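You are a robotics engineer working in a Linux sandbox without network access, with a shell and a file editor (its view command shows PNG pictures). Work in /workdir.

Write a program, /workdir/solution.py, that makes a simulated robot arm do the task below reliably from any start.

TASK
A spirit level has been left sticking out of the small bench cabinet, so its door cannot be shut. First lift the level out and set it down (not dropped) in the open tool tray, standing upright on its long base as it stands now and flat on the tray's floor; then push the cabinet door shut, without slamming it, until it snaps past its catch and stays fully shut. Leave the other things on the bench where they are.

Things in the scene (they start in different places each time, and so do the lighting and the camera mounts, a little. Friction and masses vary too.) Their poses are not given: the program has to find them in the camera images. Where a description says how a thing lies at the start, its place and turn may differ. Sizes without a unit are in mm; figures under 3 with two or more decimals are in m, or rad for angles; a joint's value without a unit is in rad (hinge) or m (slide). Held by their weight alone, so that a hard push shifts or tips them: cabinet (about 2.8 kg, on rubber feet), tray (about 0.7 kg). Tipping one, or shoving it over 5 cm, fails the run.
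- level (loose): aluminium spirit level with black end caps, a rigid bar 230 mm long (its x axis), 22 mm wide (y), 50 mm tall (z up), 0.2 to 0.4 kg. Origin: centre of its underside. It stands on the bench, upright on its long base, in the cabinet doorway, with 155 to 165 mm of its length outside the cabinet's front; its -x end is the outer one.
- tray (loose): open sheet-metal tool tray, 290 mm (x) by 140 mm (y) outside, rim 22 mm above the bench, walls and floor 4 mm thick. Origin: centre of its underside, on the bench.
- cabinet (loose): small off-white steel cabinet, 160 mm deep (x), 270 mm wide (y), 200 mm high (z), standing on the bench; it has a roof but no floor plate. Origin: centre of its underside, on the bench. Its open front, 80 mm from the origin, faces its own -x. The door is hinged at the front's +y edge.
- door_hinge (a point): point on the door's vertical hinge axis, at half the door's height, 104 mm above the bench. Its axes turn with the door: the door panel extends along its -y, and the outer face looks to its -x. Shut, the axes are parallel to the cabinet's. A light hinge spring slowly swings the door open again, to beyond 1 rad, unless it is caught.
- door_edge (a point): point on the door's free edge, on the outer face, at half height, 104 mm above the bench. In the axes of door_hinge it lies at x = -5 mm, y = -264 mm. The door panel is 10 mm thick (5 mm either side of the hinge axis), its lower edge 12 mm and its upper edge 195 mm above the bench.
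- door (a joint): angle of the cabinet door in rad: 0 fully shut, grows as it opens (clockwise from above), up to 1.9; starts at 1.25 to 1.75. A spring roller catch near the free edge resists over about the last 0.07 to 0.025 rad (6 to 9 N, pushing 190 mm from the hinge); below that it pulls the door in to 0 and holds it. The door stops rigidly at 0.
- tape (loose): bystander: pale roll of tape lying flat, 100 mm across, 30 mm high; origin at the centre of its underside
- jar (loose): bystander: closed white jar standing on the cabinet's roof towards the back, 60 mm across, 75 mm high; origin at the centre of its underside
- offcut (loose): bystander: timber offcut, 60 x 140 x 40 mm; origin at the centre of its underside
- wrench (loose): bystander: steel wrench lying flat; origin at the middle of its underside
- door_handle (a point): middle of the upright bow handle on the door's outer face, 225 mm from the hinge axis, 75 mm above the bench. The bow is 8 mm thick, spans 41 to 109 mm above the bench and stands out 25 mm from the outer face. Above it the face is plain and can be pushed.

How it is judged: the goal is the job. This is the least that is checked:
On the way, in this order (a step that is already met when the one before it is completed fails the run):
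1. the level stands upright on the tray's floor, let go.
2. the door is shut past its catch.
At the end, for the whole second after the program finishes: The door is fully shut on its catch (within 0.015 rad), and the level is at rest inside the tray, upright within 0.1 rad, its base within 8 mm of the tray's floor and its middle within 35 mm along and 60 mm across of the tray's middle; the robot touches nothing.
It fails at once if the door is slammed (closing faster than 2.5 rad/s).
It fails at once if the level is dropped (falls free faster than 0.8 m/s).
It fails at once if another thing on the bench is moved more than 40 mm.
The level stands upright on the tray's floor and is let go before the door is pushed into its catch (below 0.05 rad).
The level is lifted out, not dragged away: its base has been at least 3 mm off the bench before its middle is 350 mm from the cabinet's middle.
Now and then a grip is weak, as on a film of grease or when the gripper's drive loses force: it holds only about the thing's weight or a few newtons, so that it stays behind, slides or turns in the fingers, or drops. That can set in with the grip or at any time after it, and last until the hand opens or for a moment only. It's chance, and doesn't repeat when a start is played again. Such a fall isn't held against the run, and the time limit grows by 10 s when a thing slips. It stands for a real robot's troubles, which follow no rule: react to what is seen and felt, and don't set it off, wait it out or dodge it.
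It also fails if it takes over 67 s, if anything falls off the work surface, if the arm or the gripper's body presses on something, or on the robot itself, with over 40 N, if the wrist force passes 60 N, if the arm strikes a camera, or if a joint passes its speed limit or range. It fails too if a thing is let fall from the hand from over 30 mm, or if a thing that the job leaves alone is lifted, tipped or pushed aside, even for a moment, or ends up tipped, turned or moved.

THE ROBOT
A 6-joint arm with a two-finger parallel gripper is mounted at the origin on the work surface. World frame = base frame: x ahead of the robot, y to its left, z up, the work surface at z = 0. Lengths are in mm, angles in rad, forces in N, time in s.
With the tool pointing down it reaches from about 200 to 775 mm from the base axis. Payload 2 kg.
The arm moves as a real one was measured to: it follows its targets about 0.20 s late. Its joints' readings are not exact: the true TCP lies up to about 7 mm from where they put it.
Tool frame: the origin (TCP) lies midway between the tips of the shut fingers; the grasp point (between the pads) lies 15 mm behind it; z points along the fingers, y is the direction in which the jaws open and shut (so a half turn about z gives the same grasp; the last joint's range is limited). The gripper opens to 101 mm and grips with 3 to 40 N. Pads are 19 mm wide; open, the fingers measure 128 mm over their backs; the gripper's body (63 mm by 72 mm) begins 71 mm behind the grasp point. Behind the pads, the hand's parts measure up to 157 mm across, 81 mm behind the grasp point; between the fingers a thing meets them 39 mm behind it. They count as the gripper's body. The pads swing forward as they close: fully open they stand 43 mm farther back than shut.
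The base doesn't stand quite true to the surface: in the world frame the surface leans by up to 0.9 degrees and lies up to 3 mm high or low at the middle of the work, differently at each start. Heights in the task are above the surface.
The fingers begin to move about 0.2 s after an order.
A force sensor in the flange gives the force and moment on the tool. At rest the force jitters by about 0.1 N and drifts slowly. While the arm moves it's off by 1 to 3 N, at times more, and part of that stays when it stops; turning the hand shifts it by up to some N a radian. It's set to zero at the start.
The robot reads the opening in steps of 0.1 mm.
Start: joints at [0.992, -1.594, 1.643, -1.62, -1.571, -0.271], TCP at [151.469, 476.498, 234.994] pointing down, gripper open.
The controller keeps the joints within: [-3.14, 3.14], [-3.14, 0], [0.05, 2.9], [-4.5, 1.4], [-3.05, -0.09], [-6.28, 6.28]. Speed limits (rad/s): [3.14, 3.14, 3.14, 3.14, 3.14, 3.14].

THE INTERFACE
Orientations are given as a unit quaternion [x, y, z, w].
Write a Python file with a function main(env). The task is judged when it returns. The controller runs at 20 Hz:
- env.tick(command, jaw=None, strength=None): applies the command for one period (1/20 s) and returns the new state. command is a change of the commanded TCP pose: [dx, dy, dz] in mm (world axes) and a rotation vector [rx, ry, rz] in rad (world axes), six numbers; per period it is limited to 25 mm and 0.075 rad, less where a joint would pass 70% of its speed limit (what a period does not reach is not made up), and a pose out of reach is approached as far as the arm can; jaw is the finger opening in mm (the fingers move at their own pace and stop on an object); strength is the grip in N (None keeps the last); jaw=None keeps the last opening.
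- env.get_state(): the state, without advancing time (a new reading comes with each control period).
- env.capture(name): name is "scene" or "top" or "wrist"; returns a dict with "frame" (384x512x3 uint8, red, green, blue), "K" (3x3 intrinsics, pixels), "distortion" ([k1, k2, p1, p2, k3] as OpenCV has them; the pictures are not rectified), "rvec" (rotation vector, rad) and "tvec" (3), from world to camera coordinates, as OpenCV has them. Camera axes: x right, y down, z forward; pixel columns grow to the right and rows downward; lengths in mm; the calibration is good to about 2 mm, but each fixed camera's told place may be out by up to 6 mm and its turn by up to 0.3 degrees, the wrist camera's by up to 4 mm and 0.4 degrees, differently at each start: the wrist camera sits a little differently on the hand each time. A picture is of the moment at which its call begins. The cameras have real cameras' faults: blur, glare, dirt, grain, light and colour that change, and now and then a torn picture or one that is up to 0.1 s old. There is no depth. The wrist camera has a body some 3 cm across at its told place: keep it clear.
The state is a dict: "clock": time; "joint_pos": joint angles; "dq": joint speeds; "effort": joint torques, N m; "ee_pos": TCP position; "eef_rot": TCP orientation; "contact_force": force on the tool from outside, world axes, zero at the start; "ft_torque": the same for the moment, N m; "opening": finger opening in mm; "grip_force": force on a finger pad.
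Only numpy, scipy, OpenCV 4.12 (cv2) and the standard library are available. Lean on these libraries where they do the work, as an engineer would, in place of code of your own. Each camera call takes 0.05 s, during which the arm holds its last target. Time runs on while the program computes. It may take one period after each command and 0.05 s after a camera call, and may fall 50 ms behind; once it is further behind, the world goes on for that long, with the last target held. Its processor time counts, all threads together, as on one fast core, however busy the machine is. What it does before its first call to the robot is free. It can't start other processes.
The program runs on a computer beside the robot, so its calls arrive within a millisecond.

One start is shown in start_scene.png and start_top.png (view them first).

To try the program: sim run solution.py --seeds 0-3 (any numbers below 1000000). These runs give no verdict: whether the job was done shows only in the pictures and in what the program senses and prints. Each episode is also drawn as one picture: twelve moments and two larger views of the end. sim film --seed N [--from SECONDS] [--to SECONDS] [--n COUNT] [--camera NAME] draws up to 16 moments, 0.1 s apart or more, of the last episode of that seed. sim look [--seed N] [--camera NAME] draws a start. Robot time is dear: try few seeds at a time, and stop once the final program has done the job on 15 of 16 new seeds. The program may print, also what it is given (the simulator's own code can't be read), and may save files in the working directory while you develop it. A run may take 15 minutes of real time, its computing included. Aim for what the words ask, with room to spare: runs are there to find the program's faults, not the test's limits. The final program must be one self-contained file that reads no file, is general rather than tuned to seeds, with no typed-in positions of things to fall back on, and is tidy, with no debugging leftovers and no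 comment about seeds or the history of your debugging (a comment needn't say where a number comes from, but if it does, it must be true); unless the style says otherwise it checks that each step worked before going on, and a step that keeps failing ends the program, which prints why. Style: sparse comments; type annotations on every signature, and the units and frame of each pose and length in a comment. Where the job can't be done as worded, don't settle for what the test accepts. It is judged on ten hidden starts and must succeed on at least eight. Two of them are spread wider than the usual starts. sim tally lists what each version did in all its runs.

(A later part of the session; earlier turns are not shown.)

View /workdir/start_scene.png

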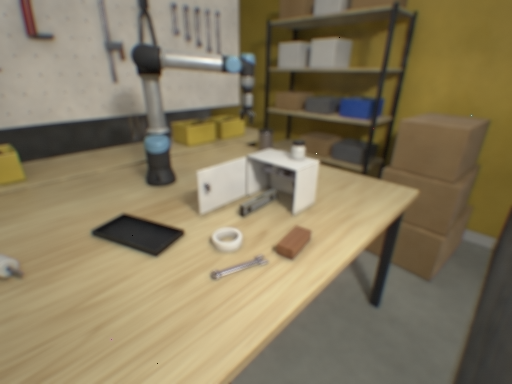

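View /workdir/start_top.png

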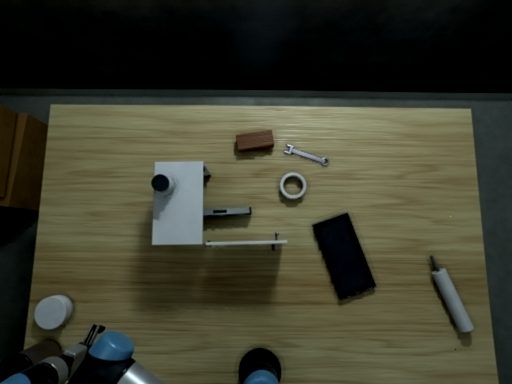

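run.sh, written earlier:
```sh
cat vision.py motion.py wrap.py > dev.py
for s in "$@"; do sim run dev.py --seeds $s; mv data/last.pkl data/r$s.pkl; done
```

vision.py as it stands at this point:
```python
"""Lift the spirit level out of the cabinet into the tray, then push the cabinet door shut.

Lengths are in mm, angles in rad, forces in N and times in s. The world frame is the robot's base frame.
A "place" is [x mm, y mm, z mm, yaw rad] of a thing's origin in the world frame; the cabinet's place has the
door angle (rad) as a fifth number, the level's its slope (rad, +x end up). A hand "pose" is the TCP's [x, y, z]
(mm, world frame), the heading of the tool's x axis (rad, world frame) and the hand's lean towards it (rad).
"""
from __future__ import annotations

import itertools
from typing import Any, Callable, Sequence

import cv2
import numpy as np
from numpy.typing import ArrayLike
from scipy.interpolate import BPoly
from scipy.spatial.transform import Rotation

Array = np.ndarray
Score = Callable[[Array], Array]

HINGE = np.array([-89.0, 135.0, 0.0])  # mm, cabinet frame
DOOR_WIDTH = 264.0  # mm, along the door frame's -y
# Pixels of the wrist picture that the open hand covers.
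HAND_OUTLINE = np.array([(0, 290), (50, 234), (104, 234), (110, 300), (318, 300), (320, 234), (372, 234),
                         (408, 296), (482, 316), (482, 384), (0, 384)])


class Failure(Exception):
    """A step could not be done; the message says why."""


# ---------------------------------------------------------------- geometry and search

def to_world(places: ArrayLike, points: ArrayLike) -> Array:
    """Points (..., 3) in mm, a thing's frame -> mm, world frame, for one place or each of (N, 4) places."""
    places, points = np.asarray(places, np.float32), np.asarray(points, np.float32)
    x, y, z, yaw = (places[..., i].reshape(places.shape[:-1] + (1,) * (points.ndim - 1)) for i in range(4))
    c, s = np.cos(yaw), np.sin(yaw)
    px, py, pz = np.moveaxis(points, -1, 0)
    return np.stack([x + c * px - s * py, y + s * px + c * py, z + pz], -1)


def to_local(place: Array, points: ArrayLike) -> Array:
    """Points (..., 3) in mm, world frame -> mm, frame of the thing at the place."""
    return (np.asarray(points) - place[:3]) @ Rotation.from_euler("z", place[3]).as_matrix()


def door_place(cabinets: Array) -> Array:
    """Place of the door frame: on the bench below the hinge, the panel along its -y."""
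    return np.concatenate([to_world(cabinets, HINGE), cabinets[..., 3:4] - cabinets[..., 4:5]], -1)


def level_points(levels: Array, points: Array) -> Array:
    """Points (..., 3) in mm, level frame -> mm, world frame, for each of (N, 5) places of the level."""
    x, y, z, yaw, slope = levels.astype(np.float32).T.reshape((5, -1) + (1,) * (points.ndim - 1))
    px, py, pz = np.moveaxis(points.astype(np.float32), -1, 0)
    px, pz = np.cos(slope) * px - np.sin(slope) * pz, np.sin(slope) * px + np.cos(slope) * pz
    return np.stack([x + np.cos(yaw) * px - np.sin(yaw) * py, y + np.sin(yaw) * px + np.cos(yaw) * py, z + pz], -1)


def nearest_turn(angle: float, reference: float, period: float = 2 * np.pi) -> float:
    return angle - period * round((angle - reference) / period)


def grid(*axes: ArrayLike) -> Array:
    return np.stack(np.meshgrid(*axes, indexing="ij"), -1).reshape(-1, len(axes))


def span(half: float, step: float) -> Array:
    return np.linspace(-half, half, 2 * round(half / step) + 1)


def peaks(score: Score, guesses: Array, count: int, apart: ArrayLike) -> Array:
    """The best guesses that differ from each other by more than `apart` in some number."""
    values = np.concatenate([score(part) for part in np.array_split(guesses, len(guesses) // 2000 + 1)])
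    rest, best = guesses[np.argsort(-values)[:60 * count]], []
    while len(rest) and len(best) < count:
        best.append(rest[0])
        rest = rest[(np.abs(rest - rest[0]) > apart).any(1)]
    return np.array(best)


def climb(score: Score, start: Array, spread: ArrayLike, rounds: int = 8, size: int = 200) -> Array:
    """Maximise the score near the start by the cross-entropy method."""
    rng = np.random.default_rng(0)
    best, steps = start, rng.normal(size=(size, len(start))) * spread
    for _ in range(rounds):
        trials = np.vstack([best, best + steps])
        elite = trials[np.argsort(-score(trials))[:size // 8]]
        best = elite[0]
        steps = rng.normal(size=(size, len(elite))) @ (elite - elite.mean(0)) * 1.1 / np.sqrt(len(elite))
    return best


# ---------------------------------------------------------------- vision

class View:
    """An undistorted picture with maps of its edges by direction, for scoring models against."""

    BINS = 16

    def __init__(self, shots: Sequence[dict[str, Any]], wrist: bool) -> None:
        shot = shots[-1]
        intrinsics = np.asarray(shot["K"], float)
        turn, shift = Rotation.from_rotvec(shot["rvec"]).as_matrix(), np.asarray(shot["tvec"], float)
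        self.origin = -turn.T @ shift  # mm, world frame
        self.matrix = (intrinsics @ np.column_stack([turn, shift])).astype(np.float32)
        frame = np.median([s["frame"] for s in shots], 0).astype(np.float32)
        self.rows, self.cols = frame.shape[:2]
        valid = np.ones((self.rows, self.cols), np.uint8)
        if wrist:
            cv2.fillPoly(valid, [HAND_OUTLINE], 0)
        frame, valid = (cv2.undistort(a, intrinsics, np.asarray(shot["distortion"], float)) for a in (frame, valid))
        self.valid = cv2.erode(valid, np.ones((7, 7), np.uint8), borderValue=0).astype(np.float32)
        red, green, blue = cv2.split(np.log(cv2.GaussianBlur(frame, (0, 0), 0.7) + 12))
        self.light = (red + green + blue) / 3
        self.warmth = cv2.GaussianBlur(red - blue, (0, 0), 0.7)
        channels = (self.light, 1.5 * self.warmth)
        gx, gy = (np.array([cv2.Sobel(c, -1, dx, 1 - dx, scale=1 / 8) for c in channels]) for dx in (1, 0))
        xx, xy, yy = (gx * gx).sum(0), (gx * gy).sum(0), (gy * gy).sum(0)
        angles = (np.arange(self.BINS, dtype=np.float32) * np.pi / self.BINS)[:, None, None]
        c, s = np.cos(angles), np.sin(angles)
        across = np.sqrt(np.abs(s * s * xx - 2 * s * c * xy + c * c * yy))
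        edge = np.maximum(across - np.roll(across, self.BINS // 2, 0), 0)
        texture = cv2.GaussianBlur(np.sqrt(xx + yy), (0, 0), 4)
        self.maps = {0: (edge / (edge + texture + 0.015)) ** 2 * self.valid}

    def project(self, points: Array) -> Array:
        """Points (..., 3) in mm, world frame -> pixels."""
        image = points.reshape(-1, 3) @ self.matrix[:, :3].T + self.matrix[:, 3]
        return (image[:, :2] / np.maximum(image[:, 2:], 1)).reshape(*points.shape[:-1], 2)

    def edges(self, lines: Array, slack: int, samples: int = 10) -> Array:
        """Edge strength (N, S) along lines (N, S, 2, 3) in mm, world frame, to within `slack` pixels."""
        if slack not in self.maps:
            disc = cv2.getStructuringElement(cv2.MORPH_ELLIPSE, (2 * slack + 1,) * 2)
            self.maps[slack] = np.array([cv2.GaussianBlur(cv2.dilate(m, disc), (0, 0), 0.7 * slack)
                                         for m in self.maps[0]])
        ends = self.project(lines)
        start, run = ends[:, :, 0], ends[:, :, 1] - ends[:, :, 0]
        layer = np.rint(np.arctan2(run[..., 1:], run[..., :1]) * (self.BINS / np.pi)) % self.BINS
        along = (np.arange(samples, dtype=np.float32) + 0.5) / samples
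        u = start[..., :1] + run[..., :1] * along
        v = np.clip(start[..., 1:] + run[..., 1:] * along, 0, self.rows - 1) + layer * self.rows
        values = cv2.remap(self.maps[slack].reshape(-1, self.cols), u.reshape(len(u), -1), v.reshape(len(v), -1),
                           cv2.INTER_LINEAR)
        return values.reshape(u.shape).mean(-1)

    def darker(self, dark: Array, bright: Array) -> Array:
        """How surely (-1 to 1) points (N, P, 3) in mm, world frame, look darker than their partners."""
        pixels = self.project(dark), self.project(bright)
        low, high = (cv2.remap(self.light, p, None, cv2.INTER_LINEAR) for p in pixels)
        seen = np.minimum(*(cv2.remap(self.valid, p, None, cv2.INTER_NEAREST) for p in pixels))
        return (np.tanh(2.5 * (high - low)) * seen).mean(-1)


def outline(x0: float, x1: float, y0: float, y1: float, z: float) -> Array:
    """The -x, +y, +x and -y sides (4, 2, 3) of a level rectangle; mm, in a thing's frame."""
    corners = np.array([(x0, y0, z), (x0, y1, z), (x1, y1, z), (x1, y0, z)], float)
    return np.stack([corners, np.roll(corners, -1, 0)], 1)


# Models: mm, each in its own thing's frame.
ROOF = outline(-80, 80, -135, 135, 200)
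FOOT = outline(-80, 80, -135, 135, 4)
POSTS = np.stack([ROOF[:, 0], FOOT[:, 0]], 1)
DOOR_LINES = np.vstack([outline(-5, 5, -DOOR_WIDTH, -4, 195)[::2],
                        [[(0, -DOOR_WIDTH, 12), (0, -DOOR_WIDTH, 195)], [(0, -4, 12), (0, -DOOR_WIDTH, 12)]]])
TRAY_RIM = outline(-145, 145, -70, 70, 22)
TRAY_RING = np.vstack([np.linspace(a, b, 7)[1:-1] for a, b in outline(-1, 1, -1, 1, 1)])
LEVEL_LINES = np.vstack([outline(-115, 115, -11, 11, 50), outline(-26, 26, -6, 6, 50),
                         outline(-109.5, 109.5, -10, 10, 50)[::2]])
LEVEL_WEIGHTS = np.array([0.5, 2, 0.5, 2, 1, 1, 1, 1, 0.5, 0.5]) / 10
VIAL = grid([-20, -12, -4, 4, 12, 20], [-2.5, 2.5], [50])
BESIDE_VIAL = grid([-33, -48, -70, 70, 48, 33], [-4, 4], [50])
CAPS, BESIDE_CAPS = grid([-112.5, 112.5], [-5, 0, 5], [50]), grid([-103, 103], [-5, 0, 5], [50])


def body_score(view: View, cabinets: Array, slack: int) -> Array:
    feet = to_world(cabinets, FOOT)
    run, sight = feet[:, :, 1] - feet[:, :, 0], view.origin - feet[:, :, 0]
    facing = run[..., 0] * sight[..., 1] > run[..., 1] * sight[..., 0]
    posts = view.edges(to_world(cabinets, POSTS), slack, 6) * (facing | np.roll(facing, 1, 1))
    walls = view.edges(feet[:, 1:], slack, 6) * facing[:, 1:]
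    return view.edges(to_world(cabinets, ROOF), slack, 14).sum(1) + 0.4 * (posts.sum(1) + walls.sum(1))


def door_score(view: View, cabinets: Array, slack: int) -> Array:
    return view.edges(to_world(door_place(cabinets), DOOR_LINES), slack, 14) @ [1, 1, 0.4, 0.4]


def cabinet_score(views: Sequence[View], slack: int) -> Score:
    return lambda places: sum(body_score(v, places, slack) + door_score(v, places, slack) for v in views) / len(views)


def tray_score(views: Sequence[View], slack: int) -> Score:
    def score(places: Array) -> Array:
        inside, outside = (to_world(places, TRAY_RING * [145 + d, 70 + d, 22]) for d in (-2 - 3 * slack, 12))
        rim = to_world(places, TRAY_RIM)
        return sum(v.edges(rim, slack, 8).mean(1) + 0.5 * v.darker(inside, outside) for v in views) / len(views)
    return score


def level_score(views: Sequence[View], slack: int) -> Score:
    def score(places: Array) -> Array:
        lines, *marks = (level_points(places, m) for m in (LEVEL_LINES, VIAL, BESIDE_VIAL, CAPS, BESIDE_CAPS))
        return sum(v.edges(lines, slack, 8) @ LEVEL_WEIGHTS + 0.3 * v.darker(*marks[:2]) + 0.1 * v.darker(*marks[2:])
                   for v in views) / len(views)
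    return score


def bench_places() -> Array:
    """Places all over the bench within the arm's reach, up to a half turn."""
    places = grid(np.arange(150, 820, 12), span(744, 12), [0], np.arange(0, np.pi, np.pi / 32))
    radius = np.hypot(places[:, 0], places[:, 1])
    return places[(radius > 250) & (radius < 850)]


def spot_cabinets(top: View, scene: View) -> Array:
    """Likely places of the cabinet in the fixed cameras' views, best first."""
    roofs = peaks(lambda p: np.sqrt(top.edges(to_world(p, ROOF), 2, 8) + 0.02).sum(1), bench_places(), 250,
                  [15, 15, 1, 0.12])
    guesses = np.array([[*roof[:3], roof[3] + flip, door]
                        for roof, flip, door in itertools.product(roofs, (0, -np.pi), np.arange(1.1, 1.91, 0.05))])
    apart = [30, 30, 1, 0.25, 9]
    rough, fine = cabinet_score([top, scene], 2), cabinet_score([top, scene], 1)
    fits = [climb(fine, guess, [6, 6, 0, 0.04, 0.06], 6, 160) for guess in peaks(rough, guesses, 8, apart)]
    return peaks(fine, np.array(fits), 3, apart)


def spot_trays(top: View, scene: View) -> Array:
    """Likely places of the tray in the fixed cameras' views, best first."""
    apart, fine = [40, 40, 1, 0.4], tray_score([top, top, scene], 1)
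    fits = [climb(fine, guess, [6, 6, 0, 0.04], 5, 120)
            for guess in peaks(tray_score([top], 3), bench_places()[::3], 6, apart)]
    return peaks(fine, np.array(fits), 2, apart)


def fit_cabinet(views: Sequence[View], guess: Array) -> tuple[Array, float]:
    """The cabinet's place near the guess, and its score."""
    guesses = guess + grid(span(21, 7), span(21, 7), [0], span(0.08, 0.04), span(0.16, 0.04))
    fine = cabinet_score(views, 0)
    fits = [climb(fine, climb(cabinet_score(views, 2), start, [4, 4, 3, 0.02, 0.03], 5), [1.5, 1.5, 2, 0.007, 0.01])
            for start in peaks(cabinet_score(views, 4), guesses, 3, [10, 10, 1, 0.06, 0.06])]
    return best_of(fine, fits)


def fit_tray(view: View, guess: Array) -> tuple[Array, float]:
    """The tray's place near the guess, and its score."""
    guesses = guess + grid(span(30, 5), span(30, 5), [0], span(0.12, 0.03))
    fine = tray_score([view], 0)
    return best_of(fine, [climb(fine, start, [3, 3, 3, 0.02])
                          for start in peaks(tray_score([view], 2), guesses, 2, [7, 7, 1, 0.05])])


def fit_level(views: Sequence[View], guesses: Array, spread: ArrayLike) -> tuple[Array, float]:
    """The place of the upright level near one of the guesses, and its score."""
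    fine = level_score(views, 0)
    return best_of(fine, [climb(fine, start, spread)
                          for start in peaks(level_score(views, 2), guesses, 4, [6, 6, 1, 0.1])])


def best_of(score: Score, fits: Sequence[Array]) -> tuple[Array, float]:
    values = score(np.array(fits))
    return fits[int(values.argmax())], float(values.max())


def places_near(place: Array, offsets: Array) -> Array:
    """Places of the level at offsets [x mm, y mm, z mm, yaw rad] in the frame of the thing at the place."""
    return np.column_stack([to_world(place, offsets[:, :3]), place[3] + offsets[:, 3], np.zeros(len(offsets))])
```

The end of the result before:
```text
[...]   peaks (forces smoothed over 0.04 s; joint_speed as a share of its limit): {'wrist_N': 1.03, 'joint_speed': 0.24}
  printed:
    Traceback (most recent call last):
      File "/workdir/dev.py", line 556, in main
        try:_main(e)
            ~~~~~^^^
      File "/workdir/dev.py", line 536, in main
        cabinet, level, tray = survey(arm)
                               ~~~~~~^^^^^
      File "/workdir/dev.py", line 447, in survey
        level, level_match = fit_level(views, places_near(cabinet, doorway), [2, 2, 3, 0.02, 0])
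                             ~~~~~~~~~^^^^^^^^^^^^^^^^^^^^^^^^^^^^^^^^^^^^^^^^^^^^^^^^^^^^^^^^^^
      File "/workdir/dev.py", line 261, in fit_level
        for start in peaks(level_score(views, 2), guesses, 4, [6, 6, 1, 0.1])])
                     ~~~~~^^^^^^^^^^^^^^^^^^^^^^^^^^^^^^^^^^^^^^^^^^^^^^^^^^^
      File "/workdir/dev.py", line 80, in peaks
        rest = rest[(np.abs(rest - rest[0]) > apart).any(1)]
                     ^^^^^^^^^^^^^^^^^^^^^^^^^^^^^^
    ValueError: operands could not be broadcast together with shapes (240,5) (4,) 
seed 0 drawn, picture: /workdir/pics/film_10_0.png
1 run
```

```bash
cd /workdir; sed -i 's/guesses, 4, \[6, 6, 1, 0.1\])/guesses, 4, [6, 6, 15, 0.1, 1])/' vision.py; grep -n "15, 0.1, 1" vision.py; bash run.sh 0
```

```text
261:                          for start in peaks(level_score(views, 2), guesses, 4, [6, 6, 15, 0.1, 1])])
seed 0: ran (43.0 s, 1.8 s of it while the program computed)
  peaks (forces smoothed over 0.04 s; joint_speed as a share of its limit): {'wrist_N': 12.87, 'joint_speed': 0.3}
  printed:
    DBG cab [565.071 306.05    0.      2.046   1.422] [565.175 304.449   6.1     2.046   1.429] 1.174441507551819 level [631.761 196.156   7.55    2.058   0.   ] 0.7661269633099437 [-126.759   -9.655    1.449]
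    DBG tray [ 500.599 -301.711    0.       0.297] [ 497.624 -304.181   -2.191    0.304] 0.808942437171936
    DBG level [631.629 196.025   7.55    2.057   0.   ] 0.7974975395947695
    DBG route [ 631.629  196.025    7.55     2.057  792.739   56.193    5.115    2.139  799.043 -155.192    2.68     1.333  584.979 -188.621    0.244    1.198  497.506 -303.804   -2.191    0.304] 10.725
    DBG touch 9.194111116223556
    DBG placed [ 2.424 -0.09   4.   ] 0.6908316858112812
    DBG door [560.713 307.294  -0.632   2.046   1.426] 1.1762195793911814
    DBG push 0.1300 0.1377 0.3 | DBG push 0.1278 0.1376 0.2 | DBG push 0.1256 0.1374 0.1 | DBG push 0.1234 0.1367 -0.3 | DBG push 0.1212 0.1356 0.0 | DBG push 0.1190 0.1339 -0.1 | DBG push 0.1168 0.1320 0.3 | DBG push 0.1146 0.1300 0.4 | DBG push 0.1124 0.1278 -0.1 | DBG push 0.1102 0.1257 0.1 | DBG push 0.1080 0.1234 -0.0 | DBG push 0.1058 0.1211 -0.1 | DBG push 0.1036 0.1189 -0.3 | DBG push 0.1014 0.1166 -0.1 | DBG push 0.0992 0.1143 -0.0 | DBG push 0.0970 0.1120 -0.5 | DBG push 0.0948 0.1097 -0.2 | DBG push 0.0926 0.1074 0.1 | DBG push 0.0904 0.1051 -0.4 | DBG push 0.0882 0.1028 -0.5 | DBG push 0.0860 0.1005 -0.1 | DBG push 0.0838 0.0983 -0.2 | DBG push 0.0816 0.0959 -0.5 | DBG push 0.0794 0.0936 -0.1 | DBG push 0.0772 0.0914 0.0 | DBG push 0.0750 0.0890 -0.2 | DBG push 0.0728 0.0867 -0.3 | DBG push 0.0706 0.0844 -0.1 | DBG push 0.0684 0.0820 0.1 | DBG push 0.0662 0.0798 0.1 | DBG push 0.0640 0.0774 0.3 | DBG push 0.0618 0.0751 0.5 | DBG push 0.0596 0.0729 0.8 | DBG push 0.0574 0.0711 2.2 | DBG push 0.0552 0.0697 3.5 | DBG push 0.0530 0.0684 4.8 | DBG push 0.0508 0.0671 5.6 | DBG push 0.0486 0.0651 5.4 | DBG push 0.0464 0.0628 5.1 | DBG push 0.0442 0.0604 4.9 | DBG push 0.0420 0.0578 4.3 | DBG push 0.0398 0.0551 3.9 | DBG push 0.0376 0.0524 3.2 | DBG push 0.0354 0.0497 2.2 | DBG push 0.0332 0.0469 1.9 | DBG push 0.0310 0.0441 1.6 | DBG push 0.0288 0.0414 0.9 | DBG push 0.0266 0.0386 -0.6 | DBG push 0.0244 0.0358 -0.9 | DBG push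 0.0222 0.0330 -0.3 | DBG push 0.0200 0.0303 -0.6 | DBG push 0.0178 0.0278 -0.8 | DBG push 0.0156 0.0255 -0.9 | DBG push 0.0134 0.0231 -0.9 | DBG push 0.0112 0.0208 -0.6 | DBG push 0.0090 0.0185 -0.9 | DBG push 0.0068 0.0161 -1.0 | DBG push 0.0046 0.0138 -1.2 | DBG push 0.0024 0.0114 -1.2 | DBG push 0.0002 0.0091 -1.0 | DBG push -0.0020 0.0078 1.1 | DBG push -0.0042 0.0070 3.5 | DBG push -0.0064 0.0063 5.8 | DBG push -0.0086 0.0057 7.5 | DBG push -0.0108 0.0051 9.5 | DBG push -0.0130 0.0045 11.6 | 
    DBG end (array([567.253, 300.642,  11.355,   2.015,  -0.032]), 1.3997778858989478)
    The level is in the tray and the door is shut.
seed 0 drawn, picture: /workdir/pics/film_11_0.png
1 run
```

```bash
cd /workdir; cat > show.py <<'E'
import pickle,sys,cv2,numpy as np
log,sh=pickle.load(open(f'data/r{sys.argv[1]}.pkl','rb'))
W=[c for c in sh if c['name']=='wrist'];keep=[];t=-1
for c in W:
    if c['state']['clock']-t>float(sys.argv[2]) if len(sys.argv)>2 else c['state']['clock']-t>.3:
        t=c['state']['clock'];im=c['frame'][...,::-1].copy();cv2.putText(im,'%.1f'%t,(450,20),0,.6,(0,0,255),2);keep.append(im)
while len(keep)%4: keep.append(keep[0]*0)
cv2.imwrite('m.png',np.vstack([np.hstack(keep[i:i+4]) for i in range(0,len(keep),4)]))
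E
cat > lg.py <<'E'
import pickle,sys,numpy as np
np.set_printoptions(precision=1,suppress=True,linewidth=200)
log,sh=pickle.load(open(f'data/r{sys.argv[1]}.pkl','rb'))
for c,j,s in [l for l in log if float(sys.argv[2])<=l[2]['clock']<=float(sys.argv[3])][::int(sys.argv[4])]:
    print('%.2f'%s['clock'],s['ee_pos'],s['contact_force'],s['ft_torque']*100,'%.1f %.1f'%(s['opening'],s['grip_force']),j)
E
python3 show.py 0; python3 lg.py 0 10.7 28 3
```

View /workdir/m.png

View /workdir/pics/film_11_0.png

```text
10.72 [646.8 167.5 249.8] [  3.5 -18.8  -1.8] [-94.8 -27.5 -14.1] 100.8 0.0 None
11.31 [646.8 167.7 249.8] [  3.4 -18.4  -2. ] [-94.8 -26.3 -14.6] 100.8 0.0 46.0
11.46 [646.8 167.7 249.8] [  3.8 -18.6  -1.6] [-94.2 -26.7 -13.2] 94.5 0.0 46.0
11.61 [646.8 167.7 249.8] [  3.4 -18.5  -1.9] [-94.3 -27.1 -13.2] 78.6 0.0 46.0
11.76 [646.8 167.7 249.8] [  3.5 -18.3  -1.8] [-96.  -27.  -13.5] 55.9 0.0 46.0
11.91 [646.8 167.8 249.8] [  3.4 -18.6  -1.6] [-95.2 -27.3 -13.5] 46.0 0.0 46.0
12.06 [646.8 167.7 249.8] [  3.8 -18.4  -1.7] [-94.2 -27.  -13.5] 46.0 0.0 None
12.21 [646.8 167.7 249.8] [  3.3 -18.5  -1.6] [-95.2 -27.1 -13.5] 46.0 0.0 None
12.36 [646.8 167.9 248.9] [  3.8 -18.   -1.7] [-93.4 -27.  -14. ] 46.0 0.0 None
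12.51 [646.5 168.8 241.9] [  3.5 -16.9  -1.4] [-93.2 -28.3 -14.5] 46.0 0.0 None
12.66 [645.3 171.4 222.9] [  4.  -18.8  -0.6] [-93.6 -28.1 -15.4] 46.0 0.0 None
12.81 [643.4 175.4 193.4] [  3.1 -17.5  -1.2] [-92.5 -27.  -13.5] 46.0 0.0 None
12.96 [641.1 179.9 159.8] [  4.  -18.5  -0.4] [-93.8 -27.5 -14. ] 46.0 0.0 None
13.11 [638.5 184.5 126. ] [  3.7 -17.3  -2.1] [-93.1 -27.2 -14.2] 46.0 0.0 None
13.26 [636.1 188.3  98.1] [  3.5 -17.7  -2.3] [-94.9 -26.9 -13.8] 46.0 0.0 None
13.41 [634.6 190.5  82.2] [  3.7 -17.7  -2.3] [-92.2 -26.4 -14.2] 46.0 0.0 None
13.56 [634.2 191.2  76.5] [  3.4 -18.2  -1.8] [-93.8 -26.6 -13.8] 46.0 0.0 None
13.71 [634.  191.8  72.5] [  3.5 -18.4  -1.5] [-94.3 -28.9 -14.7] 46.0 0.0 None
13.86 [633.4 192.8  64.8] [  3.  -18.   -1.2] [-92.4 -27.6 -12.9] 46.0 0.0 None
14.01 [632.8 194.   55.1] [  3.5 -18.2  -1.1] [-93.5 -28.6 -13.1] 46.0 0.0 None
14.16 [632.1 195.3  44.9] [  3.6 -17.5  -1.4] [-93.9 -27.6 -15. ] 46.0 0.0 None
14.31 [631.4 196.6  34.7] [  3.5 -17.7  -1.2] [-91.9 -27.  -14.4] 46.0 0.0 None
14.46 [630.7 197.8  25.6] [  3.7 -18.4  -2.2] [-94.7 -27.5 -13.6] 46.0 0.0 None
14.61 [630.3 198.3  21.3] [  3.8 -18.5  -1.7] [-95.6 -29.  -14.3] 46.0 0.0 None
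14.76 [630.3 198.5  20.1] [  3.7 -18.1  -2. ] [-93.9 -27.3 -13.4] 46.0 0.0 None
14.91 [630.3 198.5  19.9] [  3.6 -18.1  -1.9] [-94.2 -27.4 -14.4] 46.0 0.0 0
15.06 [630.3 198.5  19.8] [  3.8 -17.7  -1.9] [-94.5 -27.8 -14.3] 46.0 0.0 0
15.21 [630.3 198.5  19.8] [  3.6 -18.2  -2.1] [-93.8 -27.9 -13.6] 28.3 0.0 0
15.36 [630.6 198.6  20.1] [  4.2 -18.4   0.3] [-80.1 -40.5 -16.4] 21.2 34.3 0
15.51 [630.5 198.6  20.1] [  4.1 -18.4   0.3] [-80.  -39.5 -17.5] 21.2 34.3 None
15.81 [630.5 198.6  20.1] [  4.4 -18.5  -0.4] [-80.5 -53.  -18.8] 21.2 34.3 None
15.96 [630.  198.5  21.2] [  3.8 -17.7  -5.3] [-107.5  -36.1  -14.3] 21.2 33.7 None
16.11 [630.  198.5  28.6] [  3.5 -18.2  -5. ] [-107.9  -35.5  -13.8] 21.2 33.7 None
16.26 [630.2 198.5  40.2] [  3.7 -18.3  -5.7] [-108.8  -35.7  -12.6] 21.2 33.7 None
16.41 [630.2 198.5  52.9] [  3.2 -18.5  -5. ] [-106.4  -37.2  -14.3] 21.2 33.7 None
16.56 [630.3 198.5  64.2] [  3.2 -18.3  -5. ] [-105.6  -34.1  -13.4] 21.2 33.7 None
16.71 [630.3 198.5  69.7] [  3.5 -17.4  -5. ] [-106.   -34.6  -14.1] 21.2 33.7 None
16.86 [630.2 198.5  71.1] [  3.9 -18.1  -5.2] [-107.5  -35.7  -14.6] 21.2 33.7 None
17.01 [630.1 198.5  71.4] [  3.9 -18.5  -5.3] [-108.7  -35.8  -13.7] 21.2 33.7 None
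17.31 [630.2 198.4  71.5] [  3.4 -18.2  -5.3] [-107.2  -34.7  -13.4] 21.2 33.7 None
17.46 [631.9 196.9  71.5] [  2.7 -17.8  -5.5] [-102.4  -25.9  -13.2] 21.2 33.7 None
17.61 [640.3 189.3  71.5] [  2.8 -15.8  -4.5] [-91.5 -22.  -12. ] 21.4 24.2 None
17.76 [657.7 171.9  71.3] [  2.4 -17.2  -5.5] [-94.9 -29.7 -13.4] 21.2 35.2 None
17.91 [679.2 146.6  70.8] [  3.5 -16.5  -5.1] [-102.4  -36.4  -14.9] 21.2 35.2 None
18.06 [699.5 117.1  70.3] [  2.6 -17.6  -5. ] [-103.8  -35.9  -14.8] 21.2 35.2 None
18.21 [716.2  85.3  69.7] [  1.7 -18.7  -5.7] [-107.6  -33.2  -14.2] 21.2 35.2 None
18.36 [728.4  52.2  69.2] [  2.6 -18.5  -2.6] [-111.3  -28.6  -16.1] 21.2 35.2 None
18.51 [735.2  18.4  68.6] [  1.5 -18.4  -5.3] [-115.6  -24.6  -17.3] 21.2 35.2 None
18.66 [736.4 -15.2  67.9] [  1.8 -19.   -5.9] [-117.2  -17.3  -18.6] 21.2 35.2 None
18.81 [731.8 -47.8  67.4] [  1.5 -16.9  -4.2] [-119.   -10.5  -17.4] 21.2 35.2 None
18.96 [721.7 -78.7  66.9] [ -0.3 -18.6  -4.5] [-121.6   -2.5  -19.1] 21.2 35.2 None
19.11 [ 706.8 -107.3   66.4] [ -2.5 -20.4  -4.8] [-120.2    9.2  -18.9] 21.2 35.3 None
19.26 [ 688.1 -133.4   65.9] [ -4.7 -19.8  -5.3] [-119.2   19.2  -18.8] 21.2 35.3 None
19.41 [ 666.5 -157.3   65.5] [ -3.9 -19.6  -5.9] [-115.8   26.5  -18.7] 21.2 35.3 None
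19.56 [ 643.  -179.2   65. ] [ -4.1 -20.   -5.2] [-113.1   36.7  -18.2] 21.2 35.3 None
19.71 [ 618.5 -199.5   64.5] [ -6.2 -19.1  -4.9] [-108.4   46.3  -18.9] 21.2 35.3 None
19.86 [ 593.7 -218.8   64. ] [ -7.6 -19.2  -5.9] [-103.    55.7  -17. ] 21.2 35.3 None
20.01 [ 569.6 -237.5   63.5] [ -7.9 -17.3  -5.8] [-95.9  64.5 -18.1] 21.2 35.3 None
20.16 [ 546.7 -256.1   63. ] [ -8.9 -18.5  -4.4] [-88.9  72.1 -16.7] 21.2 35.3 None
20.31 [ 526.5 -274.5   62.5] [ -9.7 -14.9  -5.4] [-82.1  83.4 -17.2] 21.2 35.3 None
20.46 [ 511.5 -289.8   62.1] [-11.4 -14.7  -4.8] [-76.5  91.  -18.2] 21.2 35.3 None
20.61 [ 503.6 -298.6   61.9] [-10.3 -14.2  -5.2] [-70.7  89.  -18.2] 21.2 35.3 None
20.76 [ 500.9 -301.8   61.8] [-11.1 -13.9  -4.8] [-65.6  86.4 -17.1] 21.2 35.3 None
20.91 [ 500.2 -302.6   61.8] [-11.  -13.8  -5. ] [-63.6  86.  -16.6] 21.2 35.3 None
21.21 [ 500.  -302.8   61.8] [-11.1 -13.7  -4.7] [-62.8  85.5 -16.2] 21.2 35.3 None
21.36 [ 500.1 -302.9   61.2] [-11.  -13.6  -3.6] [-61.3  83.7 -15.8] 21.2 35.3 None
21.51 [ 500.1 -302.9   56. ] [-11.4 -13.5  -4.6] [-61.9  83.2 -15.5] 21.2 35.3 None
21.66 [ 500.1 -302.9   45.6] [-11.3 -13.1  -4.7] [-62.6  86.4 -15.6] 21.2 35.3 None
21.81 [ 500.1 -302.8   34. ] [-10.6 -13.8  -4.7] [-64.6  84.5 -16.3] 21.2 35.3 None
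21.96 [ 500.  -302.8   26.7] [-10.9 -13.2  -4.9] [-62.5  88.8 -16.9] 21.2 35.3 None
22.11 [ 500.  -302.8   24.5] [-11.  -14.1  -4.3] [-64.8  85.9 -17.5] 21.2 35.3 None
22.26 [ 500.  -302.8   24. ] [-11.1 -13.9  -4.4] [-63.7  86.3 -17. ] 21.2 35.3 None
22.41 [ 500.  -302.8   23.8] [-10.8 -13.8  -4.3] [-62.7  85.3 -16.7] 21.2 35.3 None
22.56 [ 500.  -302.8   23.8] [-11.  -14.1  -4.3] [-64.   85.2 -16.2] 21.2 35.3 None
22.71 [ 500.1 -302.8   23.3] [-10.9 -13.7  -1. ] [-53.4  85.  -14.8] 21.2 35.9 None
22.86 [ 500.3 -303.    23.3] [-10.1 -13.7  -0.2] [-64.6  53.5 -18.8] 21.2 35.9 None
23.01 [ 500.2 -302.9   23.3] [-10.7 -14.   -1.3] [-75.4  63.6 -17.6] 21.2 35.8 46.0
23.16 [ 500.1 -302.9   23.3] [-10.8 -14.4  -1.6] [-74.8  66.5 -18.3] 21.2 35.8 46.0
23.31 [ 500.1 -302.8   23.3] [-11.2 -13.7  -1.5] [-58.3  71.4 -16.8] 38.9 0.0 46.0
23.46 [ 500.1 -302.8   23.3] [-11.1 -14.   -1.4] [-58.6  71.2 -16.8] 46.0 0.0 46.0
23.61 [ 500.1 -302.8   23.4] [-11.1 -14.1  -2. ] [-59.5  71.3 -15.7] 46.0 0.0 None
23.76 [ 500.  -302.7   27.1] [-11.1 -13.5  -2.6] [-60.   73.5 -15.8] 46.0 0.0 None
23.91 [ 500.  -302.8   45.4] [-10.5 -14.6  -3.6] [-58.3  75.3 -16.6] 46.0 0.0 None
24.06 [ 500.6 -303.5   85.1] [-12.  -13.4  -4.5] [-60.1  74.9 -16.6] 46.0 0.0 None
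24.21 [ 501.3 -304.3  138.7] [-11.  -14.1  -1.8] [-58.5  69.1 -16.3] 46.0 0.0 None
24.36 [ 501.4 -304.4  190.6] [-12.6 -13.9  -1. ] [-58.   68.4 -17.1] 46.0 0.0 None
24.51 [ 500.9 -303.8  225.4] [-11.5 -15.   -0.7] [-55.3  67.3 -16.6] 46.0 0.0 None
24.66 [ 500.4 -303.2  240. ] [-11.4 -13.3  -1.5] [-58.1  70.8 -15.8] 46.0 0.0 101.0
24.81 [ 500.2 -302.9  243.8] [-11.7 -13.7  -2.1] [-57.5  72.  -15.7] 51.1 0.0 101.0
24.96 [ 500.1 -302.9  244.7] [-11.6 -13.9  -2.3] [-57.4  72.7 -16.7] 70.1 0.0 101.0
25.11 [ 500.1 -302.8  244.9] [-11.1 -14.2  -2.9] [-58.2  71.  -16.8] 88.2 0.0 101.0
25.26 [ 500.1 -302.8  245. ] [-11.1 -14.   -2.8] [-58.  71. -17.] 100.0 0.0 101.0
25.41 [ 500.1 -302.8  245. ] [-11.1 -13.8  -2.7] [-58.9  70.9 -16. ] 100.8 0.0 None
25.56 [ 500.1 -302.8  245. ] [-11.2 -13.9  -2.9] [-59.1  70.  -16.6] 100.8 0.0 None
25.92 [ 500.1 -302.7  245. ] [-11.  -14.1  -2.7] [-59.8  71.  -16.5] 100.8 0.0 None
26.07 [ 500.8 -300.2  245.5] [-11.5 -15.3  -1.5] [-67.3  73.4 -17.7] 100.8 0.0 None
26.22 [ 504.6 -288.2  247.9] [-12.  -15.   -3.1] [-72.7  74.6 -19. ] 100.8 0.0 None
26.37 [ 512.8 -262.3  253.2] [-10.6 -18.4  -1.4] [-76.6  67.5 -18.6] 100.8 0.0 None
26.52 [ 523.9 -227.1  260.4] [ -9.7 -15.7  -2.2] [-77.7  56.5 -17.7] 100.8 0.0 None
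26.67 [ 535.8 -188.7  268.3] [ -8.3 -16.5  -0.7] [-81.4  48.7 -18.4] 100.8 0.0 None
26.82 [ 547.8 -149.5  276.3] [-10.  -19.6  -1.4] [-85.5  39.2 -18.7] 100.8 0.0 None
26.97 [ 559.8 -110.2  284.4] [ -7.1 -20.6  -0.1] [-86.5  29.4 -18.6] 100.8 0.0 None
27.12 [571.8 -70.8 292.4] [ -3.2 -19.2  -2. ] [-84.7  22.3 -18.3] 100.8 0.0 None
27.27 [583.8 -31.4 300.5] [ -2.1 -20.9  -1.4] [-86.3  13.7 -19.5] 100.8 0.0 None
27.42 [595.9   7.9 308.6] [ -2.4 -20.9  -0.4] [-82.5   3.9 -18.7] 100.8 0.0 None
27.57 [607.9  47.3 316.7] [  0.1 -19.6  -0.8] [-77.9  -3.2 -18.6] 100.8 0.0 None
27.72 [619.6  85.7 324.6] [  1.2 -18.6  -1.1] [-66.9  -8.4 -17.8] 100.8 0.0 None
27.87 [628.9 117.4 330.9] [  2.5 -20.   -0. ] [-58.5 -14.5 -18.2] 100.8 0.0 None
```

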